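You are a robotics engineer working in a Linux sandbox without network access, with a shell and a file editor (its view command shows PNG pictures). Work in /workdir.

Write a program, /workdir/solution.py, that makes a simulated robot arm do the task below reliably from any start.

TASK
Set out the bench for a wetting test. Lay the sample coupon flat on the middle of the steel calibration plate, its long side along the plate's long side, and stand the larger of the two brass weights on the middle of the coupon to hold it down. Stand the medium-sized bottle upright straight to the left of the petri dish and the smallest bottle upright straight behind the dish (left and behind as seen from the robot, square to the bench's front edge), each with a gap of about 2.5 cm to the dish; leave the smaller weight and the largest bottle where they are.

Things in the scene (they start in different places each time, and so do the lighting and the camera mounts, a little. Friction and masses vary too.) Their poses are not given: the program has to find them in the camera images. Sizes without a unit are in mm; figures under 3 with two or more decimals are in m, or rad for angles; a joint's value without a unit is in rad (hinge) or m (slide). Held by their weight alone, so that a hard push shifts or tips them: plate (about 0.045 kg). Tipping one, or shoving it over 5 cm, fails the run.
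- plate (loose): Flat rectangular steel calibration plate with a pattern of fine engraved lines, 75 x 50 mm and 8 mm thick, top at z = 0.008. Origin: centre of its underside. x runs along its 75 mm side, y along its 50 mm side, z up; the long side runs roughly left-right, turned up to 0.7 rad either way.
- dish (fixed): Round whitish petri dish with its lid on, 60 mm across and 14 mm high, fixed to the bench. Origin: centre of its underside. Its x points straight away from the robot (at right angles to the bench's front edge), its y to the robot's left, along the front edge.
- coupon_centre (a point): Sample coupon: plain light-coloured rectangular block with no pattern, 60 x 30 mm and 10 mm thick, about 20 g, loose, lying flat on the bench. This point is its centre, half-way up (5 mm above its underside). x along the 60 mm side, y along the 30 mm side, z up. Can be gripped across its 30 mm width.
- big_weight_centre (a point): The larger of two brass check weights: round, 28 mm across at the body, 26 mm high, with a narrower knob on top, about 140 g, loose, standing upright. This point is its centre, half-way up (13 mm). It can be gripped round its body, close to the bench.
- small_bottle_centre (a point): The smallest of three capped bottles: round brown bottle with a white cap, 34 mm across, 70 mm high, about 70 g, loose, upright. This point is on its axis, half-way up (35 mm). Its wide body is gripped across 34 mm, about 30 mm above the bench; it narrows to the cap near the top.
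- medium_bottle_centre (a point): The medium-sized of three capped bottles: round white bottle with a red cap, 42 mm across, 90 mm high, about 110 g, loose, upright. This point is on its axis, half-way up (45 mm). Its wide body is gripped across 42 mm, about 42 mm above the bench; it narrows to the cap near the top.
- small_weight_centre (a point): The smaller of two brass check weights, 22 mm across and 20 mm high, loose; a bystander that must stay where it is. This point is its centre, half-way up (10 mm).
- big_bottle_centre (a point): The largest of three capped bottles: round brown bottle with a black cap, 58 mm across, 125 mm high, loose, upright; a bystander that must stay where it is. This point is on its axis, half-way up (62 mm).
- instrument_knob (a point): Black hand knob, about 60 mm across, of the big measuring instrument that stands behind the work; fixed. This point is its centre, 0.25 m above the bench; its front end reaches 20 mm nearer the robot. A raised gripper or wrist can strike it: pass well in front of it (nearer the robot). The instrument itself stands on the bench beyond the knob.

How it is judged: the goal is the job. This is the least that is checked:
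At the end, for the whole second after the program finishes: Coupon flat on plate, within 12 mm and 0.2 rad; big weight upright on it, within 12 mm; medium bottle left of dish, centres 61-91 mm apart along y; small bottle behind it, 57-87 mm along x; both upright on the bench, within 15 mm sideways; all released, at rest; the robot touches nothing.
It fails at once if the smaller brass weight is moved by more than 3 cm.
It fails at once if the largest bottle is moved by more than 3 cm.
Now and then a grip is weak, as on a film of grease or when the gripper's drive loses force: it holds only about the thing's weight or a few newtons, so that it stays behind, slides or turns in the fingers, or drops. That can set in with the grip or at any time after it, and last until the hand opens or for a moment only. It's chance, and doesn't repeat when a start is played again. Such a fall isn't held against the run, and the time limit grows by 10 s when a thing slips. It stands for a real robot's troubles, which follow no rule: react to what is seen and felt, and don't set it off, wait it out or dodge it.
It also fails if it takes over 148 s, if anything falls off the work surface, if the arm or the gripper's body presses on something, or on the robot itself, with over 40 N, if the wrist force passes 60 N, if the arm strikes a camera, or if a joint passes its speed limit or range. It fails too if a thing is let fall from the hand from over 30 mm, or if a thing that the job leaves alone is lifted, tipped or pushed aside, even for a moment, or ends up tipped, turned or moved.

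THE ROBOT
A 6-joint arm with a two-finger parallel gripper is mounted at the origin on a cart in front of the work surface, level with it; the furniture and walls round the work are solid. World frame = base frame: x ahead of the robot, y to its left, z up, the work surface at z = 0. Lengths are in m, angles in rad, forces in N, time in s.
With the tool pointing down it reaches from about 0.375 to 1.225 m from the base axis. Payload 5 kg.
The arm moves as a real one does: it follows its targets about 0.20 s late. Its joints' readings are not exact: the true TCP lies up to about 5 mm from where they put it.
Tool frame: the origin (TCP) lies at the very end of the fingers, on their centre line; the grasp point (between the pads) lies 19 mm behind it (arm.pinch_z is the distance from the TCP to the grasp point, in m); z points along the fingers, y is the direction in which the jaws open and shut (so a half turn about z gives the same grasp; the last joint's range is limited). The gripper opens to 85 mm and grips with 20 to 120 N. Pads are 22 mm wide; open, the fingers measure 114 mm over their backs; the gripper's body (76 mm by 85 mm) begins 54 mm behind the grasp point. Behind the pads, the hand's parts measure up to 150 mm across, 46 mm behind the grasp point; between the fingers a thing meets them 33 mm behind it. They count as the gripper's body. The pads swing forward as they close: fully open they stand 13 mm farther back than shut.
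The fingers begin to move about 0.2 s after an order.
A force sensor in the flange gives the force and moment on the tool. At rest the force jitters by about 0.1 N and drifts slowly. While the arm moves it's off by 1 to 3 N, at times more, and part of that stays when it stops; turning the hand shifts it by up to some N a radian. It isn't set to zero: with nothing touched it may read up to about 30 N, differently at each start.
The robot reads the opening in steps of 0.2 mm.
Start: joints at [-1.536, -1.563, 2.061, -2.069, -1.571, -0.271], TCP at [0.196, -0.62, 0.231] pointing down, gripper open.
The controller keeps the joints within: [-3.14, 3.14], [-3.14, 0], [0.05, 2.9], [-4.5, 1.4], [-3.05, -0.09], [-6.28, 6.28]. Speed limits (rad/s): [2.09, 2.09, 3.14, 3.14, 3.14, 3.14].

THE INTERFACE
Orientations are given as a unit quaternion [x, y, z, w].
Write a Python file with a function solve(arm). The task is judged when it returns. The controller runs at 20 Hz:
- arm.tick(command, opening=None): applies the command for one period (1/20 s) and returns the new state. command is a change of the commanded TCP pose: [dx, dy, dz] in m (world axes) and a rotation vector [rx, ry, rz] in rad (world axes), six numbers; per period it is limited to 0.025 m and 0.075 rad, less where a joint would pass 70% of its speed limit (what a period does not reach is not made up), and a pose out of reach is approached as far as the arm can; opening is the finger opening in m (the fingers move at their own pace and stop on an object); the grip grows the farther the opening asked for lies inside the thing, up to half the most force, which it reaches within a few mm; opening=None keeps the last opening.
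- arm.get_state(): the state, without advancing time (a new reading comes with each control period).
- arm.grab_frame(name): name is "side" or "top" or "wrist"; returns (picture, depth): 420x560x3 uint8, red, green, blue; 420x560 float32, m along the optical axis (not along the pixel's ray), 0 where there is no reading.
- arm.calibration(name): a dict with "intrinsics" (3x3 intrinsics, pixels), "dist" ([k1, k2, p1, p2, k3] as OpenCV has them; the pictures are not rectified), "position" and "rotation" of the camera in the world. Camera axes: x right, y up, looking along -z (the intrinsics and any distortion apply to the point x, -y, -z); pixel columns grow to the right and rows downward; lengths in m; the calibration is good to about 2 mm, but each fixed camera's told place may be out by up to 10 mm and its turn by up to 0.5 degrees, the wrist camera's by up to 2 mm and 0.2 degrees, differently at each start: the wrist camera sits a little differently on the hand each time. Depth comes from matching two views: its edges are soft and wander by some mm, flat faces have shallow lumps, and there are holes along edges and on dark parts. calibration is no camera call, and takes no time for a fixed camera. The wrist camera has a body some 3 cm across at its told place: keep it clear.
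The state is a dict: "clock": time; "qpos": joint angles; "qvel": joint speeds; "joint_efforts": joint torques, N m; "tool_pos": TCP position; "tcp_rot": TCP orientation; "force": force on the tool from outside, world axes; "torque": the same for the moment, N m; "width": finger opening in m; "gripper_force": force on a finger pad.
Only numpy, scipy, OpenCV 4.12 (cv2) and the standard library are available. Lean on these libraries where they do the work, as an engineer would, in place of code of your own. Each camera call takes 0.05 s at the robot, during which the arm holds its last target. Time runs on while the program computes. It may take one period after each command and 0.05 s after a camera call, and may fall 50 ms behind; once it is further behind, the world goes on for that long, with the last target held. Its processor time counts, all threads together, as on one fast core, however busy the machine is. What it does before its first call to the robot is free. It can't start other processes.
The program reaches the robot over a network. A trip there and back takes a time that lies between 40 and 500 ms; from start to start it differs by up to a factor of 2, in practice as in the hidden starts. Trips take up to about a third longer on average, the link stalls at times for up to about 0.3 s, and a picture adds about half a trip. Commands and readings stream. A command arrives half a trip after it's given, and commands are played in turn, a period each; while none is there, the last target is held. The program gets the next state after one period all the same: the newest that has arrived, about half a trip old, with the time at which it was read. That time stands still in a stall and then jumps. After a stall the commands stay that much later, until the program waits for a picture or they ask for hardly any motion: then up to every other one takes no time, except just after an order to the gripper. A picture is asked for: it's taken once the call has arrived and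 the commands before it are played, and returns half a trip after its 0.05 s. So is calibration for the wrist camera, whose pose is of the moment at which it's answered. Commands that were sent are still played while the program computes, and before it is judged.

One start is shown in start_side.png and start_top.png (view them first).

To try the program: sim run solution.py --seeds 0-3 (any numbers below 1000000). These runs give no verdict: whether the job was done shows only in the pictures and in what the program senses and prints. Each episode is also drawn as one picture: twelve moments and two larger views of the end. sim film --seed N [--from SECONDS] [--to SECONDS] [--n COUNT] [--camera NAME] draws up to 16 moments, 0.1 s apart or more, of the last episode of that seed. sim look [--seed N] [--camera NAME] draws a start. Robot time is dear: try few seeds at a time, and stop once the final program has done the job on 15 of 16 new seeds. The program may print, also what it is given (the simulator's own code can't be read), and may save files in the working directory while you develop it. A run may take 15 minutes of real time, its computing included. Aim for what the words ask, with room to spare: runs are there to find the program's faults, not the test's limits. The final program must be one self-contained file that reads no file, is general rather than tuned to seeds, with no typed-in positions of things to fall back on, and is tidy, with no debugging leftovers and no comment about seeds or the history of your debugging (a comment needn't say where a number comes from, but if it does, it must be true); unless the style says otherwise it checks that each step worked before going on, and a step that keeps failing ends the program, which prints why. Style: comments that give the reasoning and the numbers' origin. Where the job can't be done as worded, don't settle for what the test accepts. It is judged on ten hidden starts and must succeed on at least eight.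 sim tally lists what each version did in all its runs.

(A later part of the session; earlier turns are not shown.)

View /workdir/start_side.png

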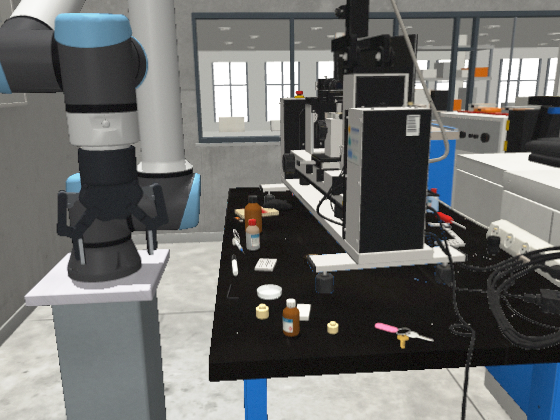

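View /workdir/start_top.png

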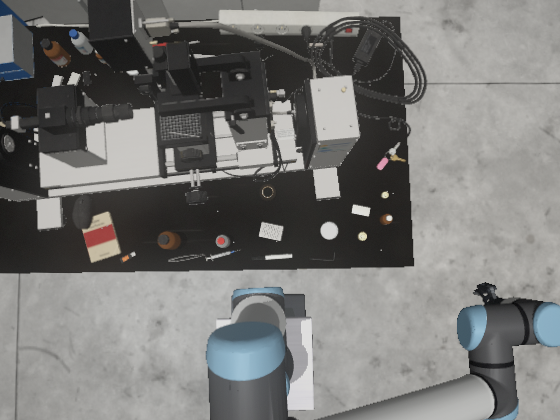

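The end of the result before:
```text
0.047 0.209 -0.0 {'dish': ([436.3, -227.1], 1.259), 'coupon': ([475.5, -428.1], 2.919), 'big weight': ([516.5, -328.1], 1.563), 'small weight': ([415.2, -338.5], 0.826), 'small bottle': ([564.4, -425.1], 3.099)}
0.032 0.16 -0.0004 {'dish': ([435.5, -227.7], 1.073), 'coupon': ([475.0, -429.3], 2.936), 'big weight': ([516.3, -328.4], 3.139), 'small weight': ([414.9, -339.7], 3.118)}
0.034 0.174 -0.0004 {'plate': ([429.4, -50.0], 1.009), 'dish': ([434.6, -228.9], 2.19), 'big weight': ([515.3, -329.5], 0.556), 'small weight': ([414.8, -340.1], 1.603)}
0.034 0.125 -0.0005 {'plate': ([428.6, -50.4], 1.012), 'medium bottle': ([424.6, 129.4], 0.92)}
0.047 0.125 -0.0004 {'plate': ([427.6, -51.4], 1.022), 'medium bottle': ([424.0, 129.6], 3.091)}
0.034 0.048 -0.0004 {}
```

```bash
cd /workdir; cat > harness.txt <<'E'

import os, pickle, time
_solve = solve
class Rec:
    def __init__(s, arm):
        s.a=arm; s.pinch_z=arm.pinch_z; s.o=None
        s.tag='d/r_%05d.pkl' % (abs(arm.get_state()['force']).sum()*1000); s.f=open(s.tag,'wb',buffering=0); print(s.tag)
    def w(s,*x): s.f.write(pickle.dumps(x))
    def get_state(s): r=s.a.get_state(); s.w('state',r); return r
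    def tick(s,c,o=None):
        r=s.a.tick(c,o); s.w('tick',r,c,o); return r
    def grab_frame(s,n): r=s.a.grab_frame(n); s.w('frame',n,r); return r
    def calibration(s,n): r=s.a.calibration(n); s.w('cal',n,r); return r
def solve(arm): _solve(Rec(arm))
E
cat solution.py harness.txt > dev.py; sim run dev.py --seeds 1-2
```

```text
seed 1: ran (59.12 s, 0.84 s of it while the program computed)
  peaks (forces smoothed over 0.04 s; joint_speed as a share of its limit): {'wrist_N': 11.17, 'joint_speed': 0.39}
  printed:
    d/r_14242.pkl
       6.1 s  plate at [ 0.43  -0.242]
       6.1 s  small weight at [ 0.409 -0.345]
       6.1 s  medium bottle at [ 0.567 -0.429]
       6.1 s  small bottle at [ 0.471 -0.428]
       6.1 s  coupon at [ 0.512 -0.34 ]
       6.1 s  dish at [ 0.435 -0.025]
       6.1 s  big weight at [0.409 0.133]
       6.1 s  order: coupon, big weight, medium bottle, small bottle
       held [ 0.0011  0.     -0.0037] [0. 0. 0.] 0.027664 59.100823402404785 0.0021
      12.3 s  carry coupon: room 0.01 yaw -3.65 -4.16 z 0.012 0.020
       held [ 0.0016  0.     -0.0037] [0.    0.004 0.   ] 0.027664 59.10779893398285 0.0016
      17.3 s  coupon put down 2.1 mm and 0.01 rad from its place
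       held [ 0.0008  0.0019 -0.0049] [ 0.   -0.04  0.  ] 0.025384 58.9993448741734 0.0017
      23.3 s  carry big weight: room 0.015 yaw -3.14 -3.14 z 0.013 0.031
       held [ 0.0005  0.0019 -0.0074] [ 0.    -0.026  0.   ] 0.02508 59.77408278733492 0.0015
      24.4 s  carry big weight: room 0.015 yaw -3.14 -3.14 z 0.015 0.033
       held [ 0.0004  0.002  -0.0073] [ 0.    -0.014  0.   ] 0.02508 59.80390039505437 0.0017
      31.4 s  big weight put down 0.8 mm and 0.00 rad from its place
       held [ 0.0006  0.0018 -0.0413] [0.    0.002 0.   ] 0.039064 60.37226680666208 0.0026
      36.5 s  carry medium bottle: room 0.015 yaw -3.14 -3.14 z 0.049 0.057
       held [ 0.0005  0.0019 -0.0412] [0.    0.002 0.   ] 0.039064 60.378755405545235 0.0016
      44.8 s  medium bottle put down 1.4 mm and 0.00 rad from its place
       held [ 0.0005  0.0016 -0.0211] [0.    0.001 0.   ] 0.031312 59.38420674588997 0.0022
      50.7 s  carry small bottle: room 0.015 yaw -3.14 -3.14 z 0.029 0.029
       held [ 0.0004  0.0016 -0.0211] [0.    0.003 0.   ] 0.031312 59.39103269192856 0.0017
      57.7 s  small bottle put down 1.4 mm and 0.00 rad from its place
      57.7 s  the bench is set out
seed 2: stopped at 60.15 s: the force at the wrist passed 60 N (60.15 s, 0.67 s of it while the program computed)
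  peaks (forces smoothed over 0.04 s; joint_speed as a share of its limit): {'wrist_N': 60.89, 'joint_speed': 0.39}
  printed:
    d/r_16686.pkl
       6.3 s  big weight at [ 0.518 -0.328]
       6.3 s  coupon at [ 0.477 -0.428]
       6.3 s  dish at [ 0.438 -0.228]
       6.3 s  small bottle at [ 0.566 -0.425]
       6.3 s  small weight at [ 0.416 -0.339]
       6.3 s  plate at [ 0.429 -0.048]
       6.3 s  medium bottle at [0.424 0.131]
       6.3 s  order: coupon, big weight, medium bottle, small bottle
       held [ 0.0009  0.     -0.0031] [0. 0. 0.] 0.027968 59.09092605113983 0.0007
      12.7 s  carry coupon: room 0.015 yaw -3.36 -2.12 z 0.011 0.031
       held [ 0.0009  0.     -0.0031] [0.    0.002 0.   ] 0.027968 59.092950224876404 -0.0001
      20.2 s  coupon put down 0.6 mm and 0.02 rad from its place
       held [ 0.0007  0.0001 -0.0041] [ 0.    -0.021  0.   ] 0.025536000000000003 58.994232926052064 0.0007
      25.9 s  carry big weight: room 0.015 yaw -2.88 -2.88 z 0.012 0.030
       held [ 0.004   0.0005 -0.0047] [ 0.    -0.174  0.   ] 0.025536000000000003 58.99810848059133 -0.0
      29.6 s  the big weight has slid 4 mm and turned 0.17 rad in the fingers
      32.7 s  big weight put down 2.0 mm and 0.00 rad from its place
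      37.4 s  the hand bumped into something
      43.0 s  the hand bumped into something
      48.6 s  the hand bumped into something
      54.3 s  the hand bumped into something
      59.9 s  the hand bumped into something
seed 1 drawn, picture: /workdir/pics/film_5_1.png
seed 2 drawn, picture: /workdir/pics/film_5_2.png
2 run
```

```bash
cd /workdir; cat > rd.py <<'E'
import pickle,sys,numpy as np
def load(f):
    L=[];h=open(f,'rb')
    try:
        while 1: L.append(pickle.load(h))
    except EOFError: return L
if __name__=='__main__':
    L=load(sys.argv[1]);a,b=map(float,sys.argv[2:4]);k=int(sys.argv[4]) if len(sys.argv)>4 else 1
    for e in [e for e in L if e[0]=='tick' and a<=e[1]['clock']<=b][::k]:
        s=e[1];print('%.2f'%s['clock'],s['tool_pos'].round(4),s['force'].round(1),s['torque'].round(2),'%.4f %.1f'%(s['width'],s['gripper_force']),e[3])
E
python3 rd.py d/r_16686.pkl 35 37.6; echo; python3 rd.py d/r_14242.pkl 21.3 24.6 2;echo; python3 rd.py d/r_16686.pkl 24.3 31 3
```

View /workdir/pics/film_5_2.png

```text
35.02 [0.4234 0.1305 0.0941] [ -3.4  -3.8 -14.1] [-0.16 -0.01  0.03] 0.0559 0.0 None
35.07 [0.4235 0.1305 0.0883] [ -3.   -4.1 -14.3] [-0.17 -0.01  0.03] 0.0559 0.0 None
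35.12 [0.4234 0.1305 0.0824] [ -2.9  -3.9 -13.7] [-0.16  0.    0.03] 0.0559 0.0 None
35.17 [0.4234 0.1304 0.0766] [ -2.9  -3.5 -13.8] [-0.19 -0.02  0.05] 0.0559 0.0 None
35.22 [0.4233 0.1304 0.071 ] [ -1.2  -5.2 -12.9] [-0.16 -0.01  0.02] 0.0559 0.0 None
35.27 [0.4233 0.1304 0.0662] [ -1.7  -4.7 -12.8] [-0.17 -0.01  0.03] 0.0559 0.0 None
35.32 [0.4232 0.1304 0.062 ] [ -1.9  -3.9 -13.4] [-0.17  0.01  0.03] 0.0559 0.0 None
35.37 [0.4231 0.1304 0.0586] [ -3.1  -3.9 -13.7] [-0.14 -0.01  0.02] 0.0559 0.0 None
35.42 [0.423  0.1305 0.0562] [ -3.7  -4.  -13.4] [-0.15 -0.02  0.02] 0.0559 0.0 None
35.47 [0.423  0.1305 0.0546] [ -3.2  -3.4 -13.3] [-0.16  0.    0.04] 0.0559 0.0 None
35.52 [0.423  0.1304 0.0534] [ -2.9  -3.8 -12.9] [-0.17 -0.    0.03] 0.0559 0.0 None
35.57 [0.423  0.1305 0.0524] [ -2.8  -3.7 -13.8] [-0.17 -0.02  0.03] 0.0559 0.0 None
35.62 [0.423  0.1305 0.0514] [ -1.9  -3.6 -13.6] [-0.15 -0.01  0.03] 0.0559 0.0 None
35.67 [0.4231 0.1304 0.0503] [ -1.5  -3.8 -12.9] [-0.16  0.01  0.03] 0.0559 0.0 None
35.72 [0.4231 0.1305 0.049 ] [ -1.8  -4.  -13.5] [-0.18 -0.01  0.02] 0.0559 0.0 None
35.77 [0.4231 0.1305 0.0476] [ -1.8  -3.5 -13.2] [-0.17  0.01  0.02] 0.0559 0.0 None
35.82 [0.4231 0.1305 0.0461] [ -1.8  -3.7 -12.2] [-0.16 -0.02  0.03] 0.0559 0.0 None
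35.87 [0.4231 0.1305 0.0446] [ -1.7  -3.2 -13.2] [-0.17 -0.    0.04] 0.0559 0.0 None
35.92 [0.4231 0.1305 0.0433] [ -2.   -3.7 -13.5] [-0.16  0.01  0.03] 0.0559 0.0 None
35.97 [0.4231 0.1305 0.0423] [ -2.3  -3.9 -13.5] [-0.16 -0.    0.03] 0.0559 0.0 None
36.02 [0.423  0.1305 0.0414] [ -2.3  -3.3 -12.9] [-0.15  0.02  0.04] 0.0559 0.0 None
36.07 [0.423  0.1305 0.0408] [ -3.5  -3.6 -12.9] [-0.18 -0.02  0.04] 0.0559 0.0 None
36.12 [0.423  0.1304 0.0405] [ -2.8  -3.1 -13. ] [-0.17 -0.01  0.02] 0.0559 0.0 None
36.17 [0.423  0.1304 0.0402] [ -3.1  -3.2 -13.2] [-0.16 -0.02  0.05] 0.0559 0.0 0.036000000000000004
36.22 [0.423  0.1305 0.04  ] [ -2.7  -3.5 -13.4] [-0.18 -0.01  0.03] 0.0559 0.0 0.036000000000000004
36.27 [0.423  0.1305 0.0399] [ -3.2  -3.6 -12.9] [-0.18 -0.01  0.05] 0.0559 0.0 0.036000000000000004
36.32 [0.423  0.1305 0.0399] [ -3.   -3.2 -13. ] [-0.17 -0.01  0.04] 0.0559 0.0 0.036000000000000004
36.37 [0.423  0.1305 0.0399] [ -2.9  -3.1 -13.2] [-0.17 -0.01  0.06] 0.0559 0.0 0.036000000000000004
36.42 [0.4231 0.1304 0.0399] [ -3.3  -3.7 -12.6] [-0.16 -0.    0.04] 0.0559 0.0 0.036000000000000004
36.47 [0.4231 0.1304 0.0399] [ -3.3  -3.4 -13.1] [-0.16 -0.03  0.05] 0.0514 0.0 0.036000000000000004
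36.52 [0.4231 0.1305 0.0398] [ -3.8  -4.8 -11.3] [-0.8   0.08  0.08] 0.0441 1.5 0.036000000000000004
36.57 [0.4235 0.1304 0.0402] [-7.1 -3.   4.7] [0.16 1.35 0.08] 0.0394 58.2 0.036000000000000004
36.62 [0.4236 0.1304 0.0402] [-6.2 -3.8 -1.9] [-0.09  0.8   0.04] 0.0392 59.7 0.036000000000000004
36.67 [0.4235 0.1304 0.0402] [-5.5 -4.2 -2.1] [-0.06  0.75  0.05] 0.0392 59.7 0.036000000000000004
36.72 [0.4236 0.1304 0.0402] [-5.8 -3.8 -2.2] [-0.07  0.75  0.04] 0.0392 59.7 0.036000000000000004
36.77 [0.4236 0.1304 0.0402] [-5.9 -3.9 -2.1] [-0.05  0.75  0.06] 0.0392 59.7 None
36.82 [0.4236 0.1304 0.0402] [-5.8 -3.8 -2.2] [-0.07  0.76  0.04] 0.0392 59.7 None
36.87 [0.4235 0.1304 0.0402] [-5.6 -3.9 -2.5] [-0.08  0.76  0.06] 0.0392 59.7 None
36.92 [0.4236 0.1304 0.0402] [-5.6 -3.8 -2.1] [-0.07  0.73  0.04] 0.0392 59.7 None
36.97 [0.4235 0.1304 0.0402] [-5.3 -3.6 -4.3] [-0.06  0.56  0.05] 0.0392 59.5 None
37.02 [0.4234 0.1304 0.0403] [ -2.7  -3.9 -10.8] [-0.05 -0.09  0.04] 0.0392 59.9 None
37.07 [0.4232 0.1305 0.0404] [ -2.7  -3.5 -14.9] [-0.17 -0.02  0.04] 0.0392 60.3 None
37.12 [0.423  0.1305 0.0409] [ -2.3  -3.1 -14.6] [-0.16 -0.01  0.03] 0.0392 60.3 None
37.17 [0.4229 0.1305 0.0417] [ -2.3  -3.5 -15. ] [-0.17  0.    0.02] 0.0392 60.4 None
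37.22 [0.4229 0.1305 0.0427] [ -2.5  -3.3 -15.2] [-0.17  0.01  0.02] 0.0392 60.4 None
37.27 [0.423  0.1305 0.0436] [ -1.8  -3.  -14.4] [-0.18 -0.    0.03] 0.0392 60.4 None
37.32 [0.423  0.1305 0.044 ] [ -2.3  -3.1 -14. ] [-0.18 -0.04  0.03] 0.0392 60.4 None
37.37 [0.4231 0.1305 0.0439] [ -2.4  -2.8 -13.8] [-0.17  0.    0.04] 0.0392 60.4 None
37.42 [0.423  0.1305 0.0432] [ -3.   -2.8 -14.3] [-0.18 -0.01  0.03] 0.0392 60.4 0.056
37.47 [0.423  0.1305 0.0425] [ -2.4  -3.2 -14.8] [-0.16 -0.01  0.03] 0.0392 60.4 0.056
37.52 [0.423  0.1305 0.0417] [ -2.4  -3.4 -13.9] [-0.15  0.    0.03] 0.0392 60.4 0.056
37.57 [0.423  0.1305 0.0411] [ -2.7  -4.1 -13.7] [-0.16 -0.01  0.04] 0.0392 60.4 0.056

21.32 [0.408  0.1329 0.013 ] [-4.9 -7.2 -3.2] [-0.05 -0.03  0.13] 0.0420 0.0 None
21.42 [0.4079 0.1329 0.01  ] [-4.1 -6.8 -3. ] [-0.04 -0.05  0.12] 0.0420 0.0 None
21.52 [0.4079 0.133  0.0078] [-4.8 -6.6 -3.7] [-0.05 -0.02  0.12] 0.0420 0.0 None
21.62 [0.4079 0.133  0.0066] [-4.3 -6.9 -3.3] [-0.05 -0.03  0.13] 0.0420 0.0 None
21.72 [0.4079 0.133  0.006 ] [-4.4 -7.1 -3.5] [-0.04 -0.04  0.14] 0.0420 0.0 0.022
21.82 [0.4079 0.1329 0.0058] [-3.7 -6.8 -3. ] [-0.04 -0.03  0.12] 0.0420 0.0 0.022
21.92 [0.4079 0.133  0.0057] [-4.2 -6.8 -3.2] [-0.04 -0.03  0.13] 0.0420 0.0 0.022
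22.02 [0.4079 0.1329 0.0057] [-4.3 -6.8 -3.7] [-0.06 -0.04  0.14] 0.0350 0.0 0.022
22.12 [0.4083 0.1329 0.0059] [-5.7 -6.5  4.5] [-0.02  0.41  0.15] 0.0254 58.5 0.022
22.22 [0.4083 0.1329 0.006 ] [-5.8 -6.6  5. ] [-0.04  0.32  0.13] 0.0254 58.4 0.022
22.32 [0.4083 0.1329 0.0059] [-5.5 -7.   4.9] [-0.03  0.35  0.13] 0.0254 58.4 None
22.42 [0.4083 0.1329 0.006 ] [-5.9 -6.6  5. ] [-0.04  0.33  0.12] 0.0254 58.4 None
22.52 [0.4083 0.1329 0.006 ] [-3.6 -7.1 -0.3] [-0.04 -0.26  0.14] 0.0254 58.7 None
22.62 [0.4079 0.133  0.0064] [-4.4 -6.6 -4.8] [-0.04 -0.02  0.13] 0.0254 59.0 None
22.72 [0.4077 0.133  0.0078] [-4.5 -7.1 -5.5] [-0.05 -0.06  0.11] 0.0254 59.0 None
22.82 [0.4078 0.133  0.01  ] [-3.9 -7.3 -5. ] [-0.05 -0.05  0.14] 0.0254 59.0 None
22.92 [0.4078 0.133  0.0119] [-3.7 -6.5 -5.1] [-0.03 -0.05  0.13] 0.0254 59.0 None
23.02 [0.4078 0.133  0.0129] [-4.3 -6.1 -5.1] [-0.02 -0.05  0.13] 0.0254 59.0 None
23.30 [0.4078 0.133  0.0135] [-4.3 -6.1 -5.2] [-0.05 -0.06  0.12] 0.0254 59.0 None
23.40 [0.4078 0.133  0.0136] [-4.2 -6.5 -5.2] [-0.04 -0.06  0.12] 0.0254 59.0 None
23.50 [0.4078 0.133  0.0136] [-4.7 -6.2 -5.1] [-0.06 -0.06  0.13] 0.0254 59.0 None
23.60 [0.4078 0.133  0.0137] [-4.2 -6.4 -5.1] [-0.02 -0.07  0.14] 0.0254 59.0 None
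23.70 [0.4078 0.133  0.014 ] [-4.1 -6.2 -5.6] [-0.05 -0.07  0.12] 0.0254 59.0 None
23.80 [0.4078 0.133  0.0143] [-4.2 -6.5 -5.3] [-0.02 -0.01  0.13] 0.0254 59.0 None
23.90 [0.4086 0.1322 0.0144] [-4.7 -6.5 -4.9] [0.01 0.   0.12] 0.0272 11.6 None
24.00 [0.4115 0.1291 0.0145] [-4.5 -4.7 -5.4] [0.03 0.02 0.14] 0.0251 59.8 None
24.10 [0.4161 0.124  0.0146] [-5.2 -7.9 -5.2] [-0.11 -0.11  0.14] 0.0251 59.8 None
24.20 [0.4188 0.1208 0.0146] [-4.4 -6.9 -4.4] [-0.09 -0.09  0.13] 0.0251 59.8 None
24.48 [0.4205 0.1187 0.0145] [-4.8 -6.8 -5.6] [-0.04 -0.06  0.14] 0.0251 59.8 None
24.57 [0.4206 0.1185 0.0145] [-4.9 -6.6 -5.5] [-0.04 -0.04  0.13] 0.0251 59.8 None

24.33 [ 0.5165 -0.3284  0.0045] [ -1.8  -4.2 -12.5] [-0.17 -0.04  0.05] 0.0420 0.0 0.022
24.48 [ 0.5164 -0.3284  0.0043] [ -2.   -4.1 -12.4] [-0.16 -0.06  0.03] 0.0420 0.0 0.022
24.63 [ 0.5164 -0.3284  0.0042] [ -1.9  -4.  -12.7] [-0.16 -0.06  0.03] 0.0324 0.0 0.022
24.78 [ 0.5167 -0.3286  0.0045] [-2.4 -3.7 -7.3] [0.07 0.1  0.05] 0.0255 58.7 0.022
24.93 [ 0.5167 -0.3286  0.0045] [-2.6 -3.5 -7.4] [0.08 0.11 0.05] 0.0255 58.7 None
25.08 [ 0.5167 -0.3286  0.0045] [-1.7 -3.9 -8.7] [-0.04 -0.02  0.03] 0.0255 58.7 None
25.23 [ 0.5164 -0.3283  0.005 ] [ -1.6  -4.2 -14.9] [-0.14 -0.07  0.04] 0.0255 59.0 None
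25.38 [ 0.5164 -0.3283  0.0078] [ -2.8  -4.7 -15.1] [-0.17 -0.06  0.06] 0.0255 59.0 None
25.53 [ 0.5164 -0.3283  0.0106] [ -2.7  -4.5 -13.9] [-0.16 -0.05  0.04] 0.0255 59.0 None
25.91 [ 0.5164 -0.3283  0.0121] [ -2.2  -4.3 -14.9] [-0.17 -0.07  0.05] 0.0255 59.0 None
26.06 [ 0.5164 -0.3283  0.0121] [ -2.1  -4.1 -14.8] [-0.16 -0.06  0.05] 0.0255 59.0 None
26.21 [ 0.5164 -0.3283  0.0122] [ -1.9  -4.5 -14.4] [-0.15 -0.06  0.04] 0.0255 59.0 None
26.36 [ 0.5164 -0.3283  0.0125] [ -2.1  -4.3 -15. ] [-0.16 -0.07  0.03] 0.0255 59.0 None
26.51 [ 0.5157 -0.328   0.0127] [ -1.9  -4.7 -15.3] [-0.18 -0.14  0.05] 0.0255 59.0 None
26.66 [ 0.5097 -0.3244  0.0128] [ -1.1  -4.2 -14.5] [-0.23 -0.13  0.05] 0.0255 59.0 None
26.81 [ 0.4982 -0.3153  0.0134] [ -3.4  -5.5 -13.8] [-0.2  -0.03  0.05] 0.0255 59.0 None
26.96 [ 0.4877 -0.3028  0.0169] [ -3.4  -4.9 -16.4] [-0.19 -0.01  0.05] 0.0255 59.0 None
27.11 [ 0.4813 -0.2881  0.022 ] [ -2.6  -3.9 -15.4] [-0.15 -0.01  0.04] 0.0255 59.0 None
27.26 [ 0.4785 -0.2715  0.0252] [ -2.9  -3.8 -14.7] [-0.19 -0.04  0.06] 0.0255 59.0 None
27.41 [ 0.4776 -0.253   0.0265] [ -3.5  -5.2 -13.9] [-0.15 -0.05  0.06] 0.0255 59.0 None
27.56 [ 0.4773 -0.2337  0.0267] [ -2.6  -5.6 -15.5] [-0.17 -0.07  0.04] 0.0255 59.0 None
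27.71 [ 0.4772 -0.2143  0.0268] [ -1.6  -4.1 -13.9] [-0.15 -0.07  0.03] 0.0255 59.0 None
27.86 [ 0.4766 -0.195   0.0264] [ -2.8  -4.3 -14.8] [-0.13 -0.08  0.05] 0.0255 59.0 None
28.01 [ 0.4746 -0.177   0.0237] [ -0.9  -4.2 -14.5] [-0.15 -0.07  0.04] 0.0255 59.0 None
28.16 [ 0.4715 -0.1603  0.0183] [ -3.1  -5.6 -15.7] [-0.17 -0.03  0.03] 0.0255 59.0 None
28.31 [ 0.4696 -0.1428  0.0144] [ -3.2  -4.7 -15.3] [-0.18 -0.04  0.05] 0.0255 59.0 None
28.46 [ 0.4699 -0.1247  0.0146] [ -0.7  -4.3 -15.3] [-0.12 -0.06  0.04] 0.0255 59.0 None
28.61 [ 0.4697 -0.1081  0.0196] [ -1.1  -3.8 -15.9] [-0.14 -0.13  0.04] 0.0255 59.0 None
28.76 [ 0.4649 -0.093   0.0258] [ -1.5  -3.6 -15. ] [-0.15 -0.11  0.05] 0.0255 59.0 None
28.91 [ 0.4554 -0.0786  0.0295] [ -3.   -3.5 -14.5] [-0.15 -0.09  0.04] 0.0255 59.0 None
29.06 [ 0.4433 -0.0644  0.0306] [ -1.4  -5.5 -14.5] [-0.13 -0.03  0.05] 0.0255 59.0 None
29.21 [ 0.4332 -0.0535  0.0308] [ -3.2  -5.4 -14. ] [-0.08  0.01  0.05] 0.0255 59.0 None
29.36 [ 0.4287 -0.0487  0.0308] [ -2.1  -3.7 -14.6] [-0.13 -0.01  0.04] 0.0255 59.0 None
29.72 [ 0.4271 -0.047   0.0308] [ -2.6  -4.2 -14.4] [-0.16 -0.05  0.05] 0.0255 59.0 None
29.87 [ 0.4271 -0.0471  0.0308] [ -2.6  -4.6 -14.5] [-0.15 -0.08  0.05] 0.0255 59.0 None
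30.02 [ 0.4274 -0.047   0.0308] [ -2.9  -5.1 -14.5] [-0.13 -0.04  0.05] 0.0255 59.0 None
30.17 [ 0.4283 -0.0471  0.0306] [ -2.5  -3.5 -14.4] [-0.2   0.08  0.05] 0.0255 59.0 None
30.32 [ 0.4291 -0.0471  0.0305] [ -1.9  -4.4 -15.1] [-0.24  0.25  0.04] 0.0255 59.0 None
30.47 [ 0.4296 -0.0472  0.0306] [ -2.5  -4.8 -14.8] [-0.26  0.3   0.05] 0.0255 59.0 None
30.62 [ 0.4299 -0.0472  0.0304] [ -2.9  -4.3 -15.1] [-0.26  0.33  0.05] 0.0255 59.0 None
30.77 [ 0.43   -0.0473  0.0292] [ -1.8  -4.3 -14.8] [-0.26  0.33  0.05] 0.0255 59.0 None
30.92 [ 0.43   -0.0473  0.027 ] [ -2.1  -4.9 -14.8] [-0.27  0.34  0.04] 0.0255 59.0 None
```

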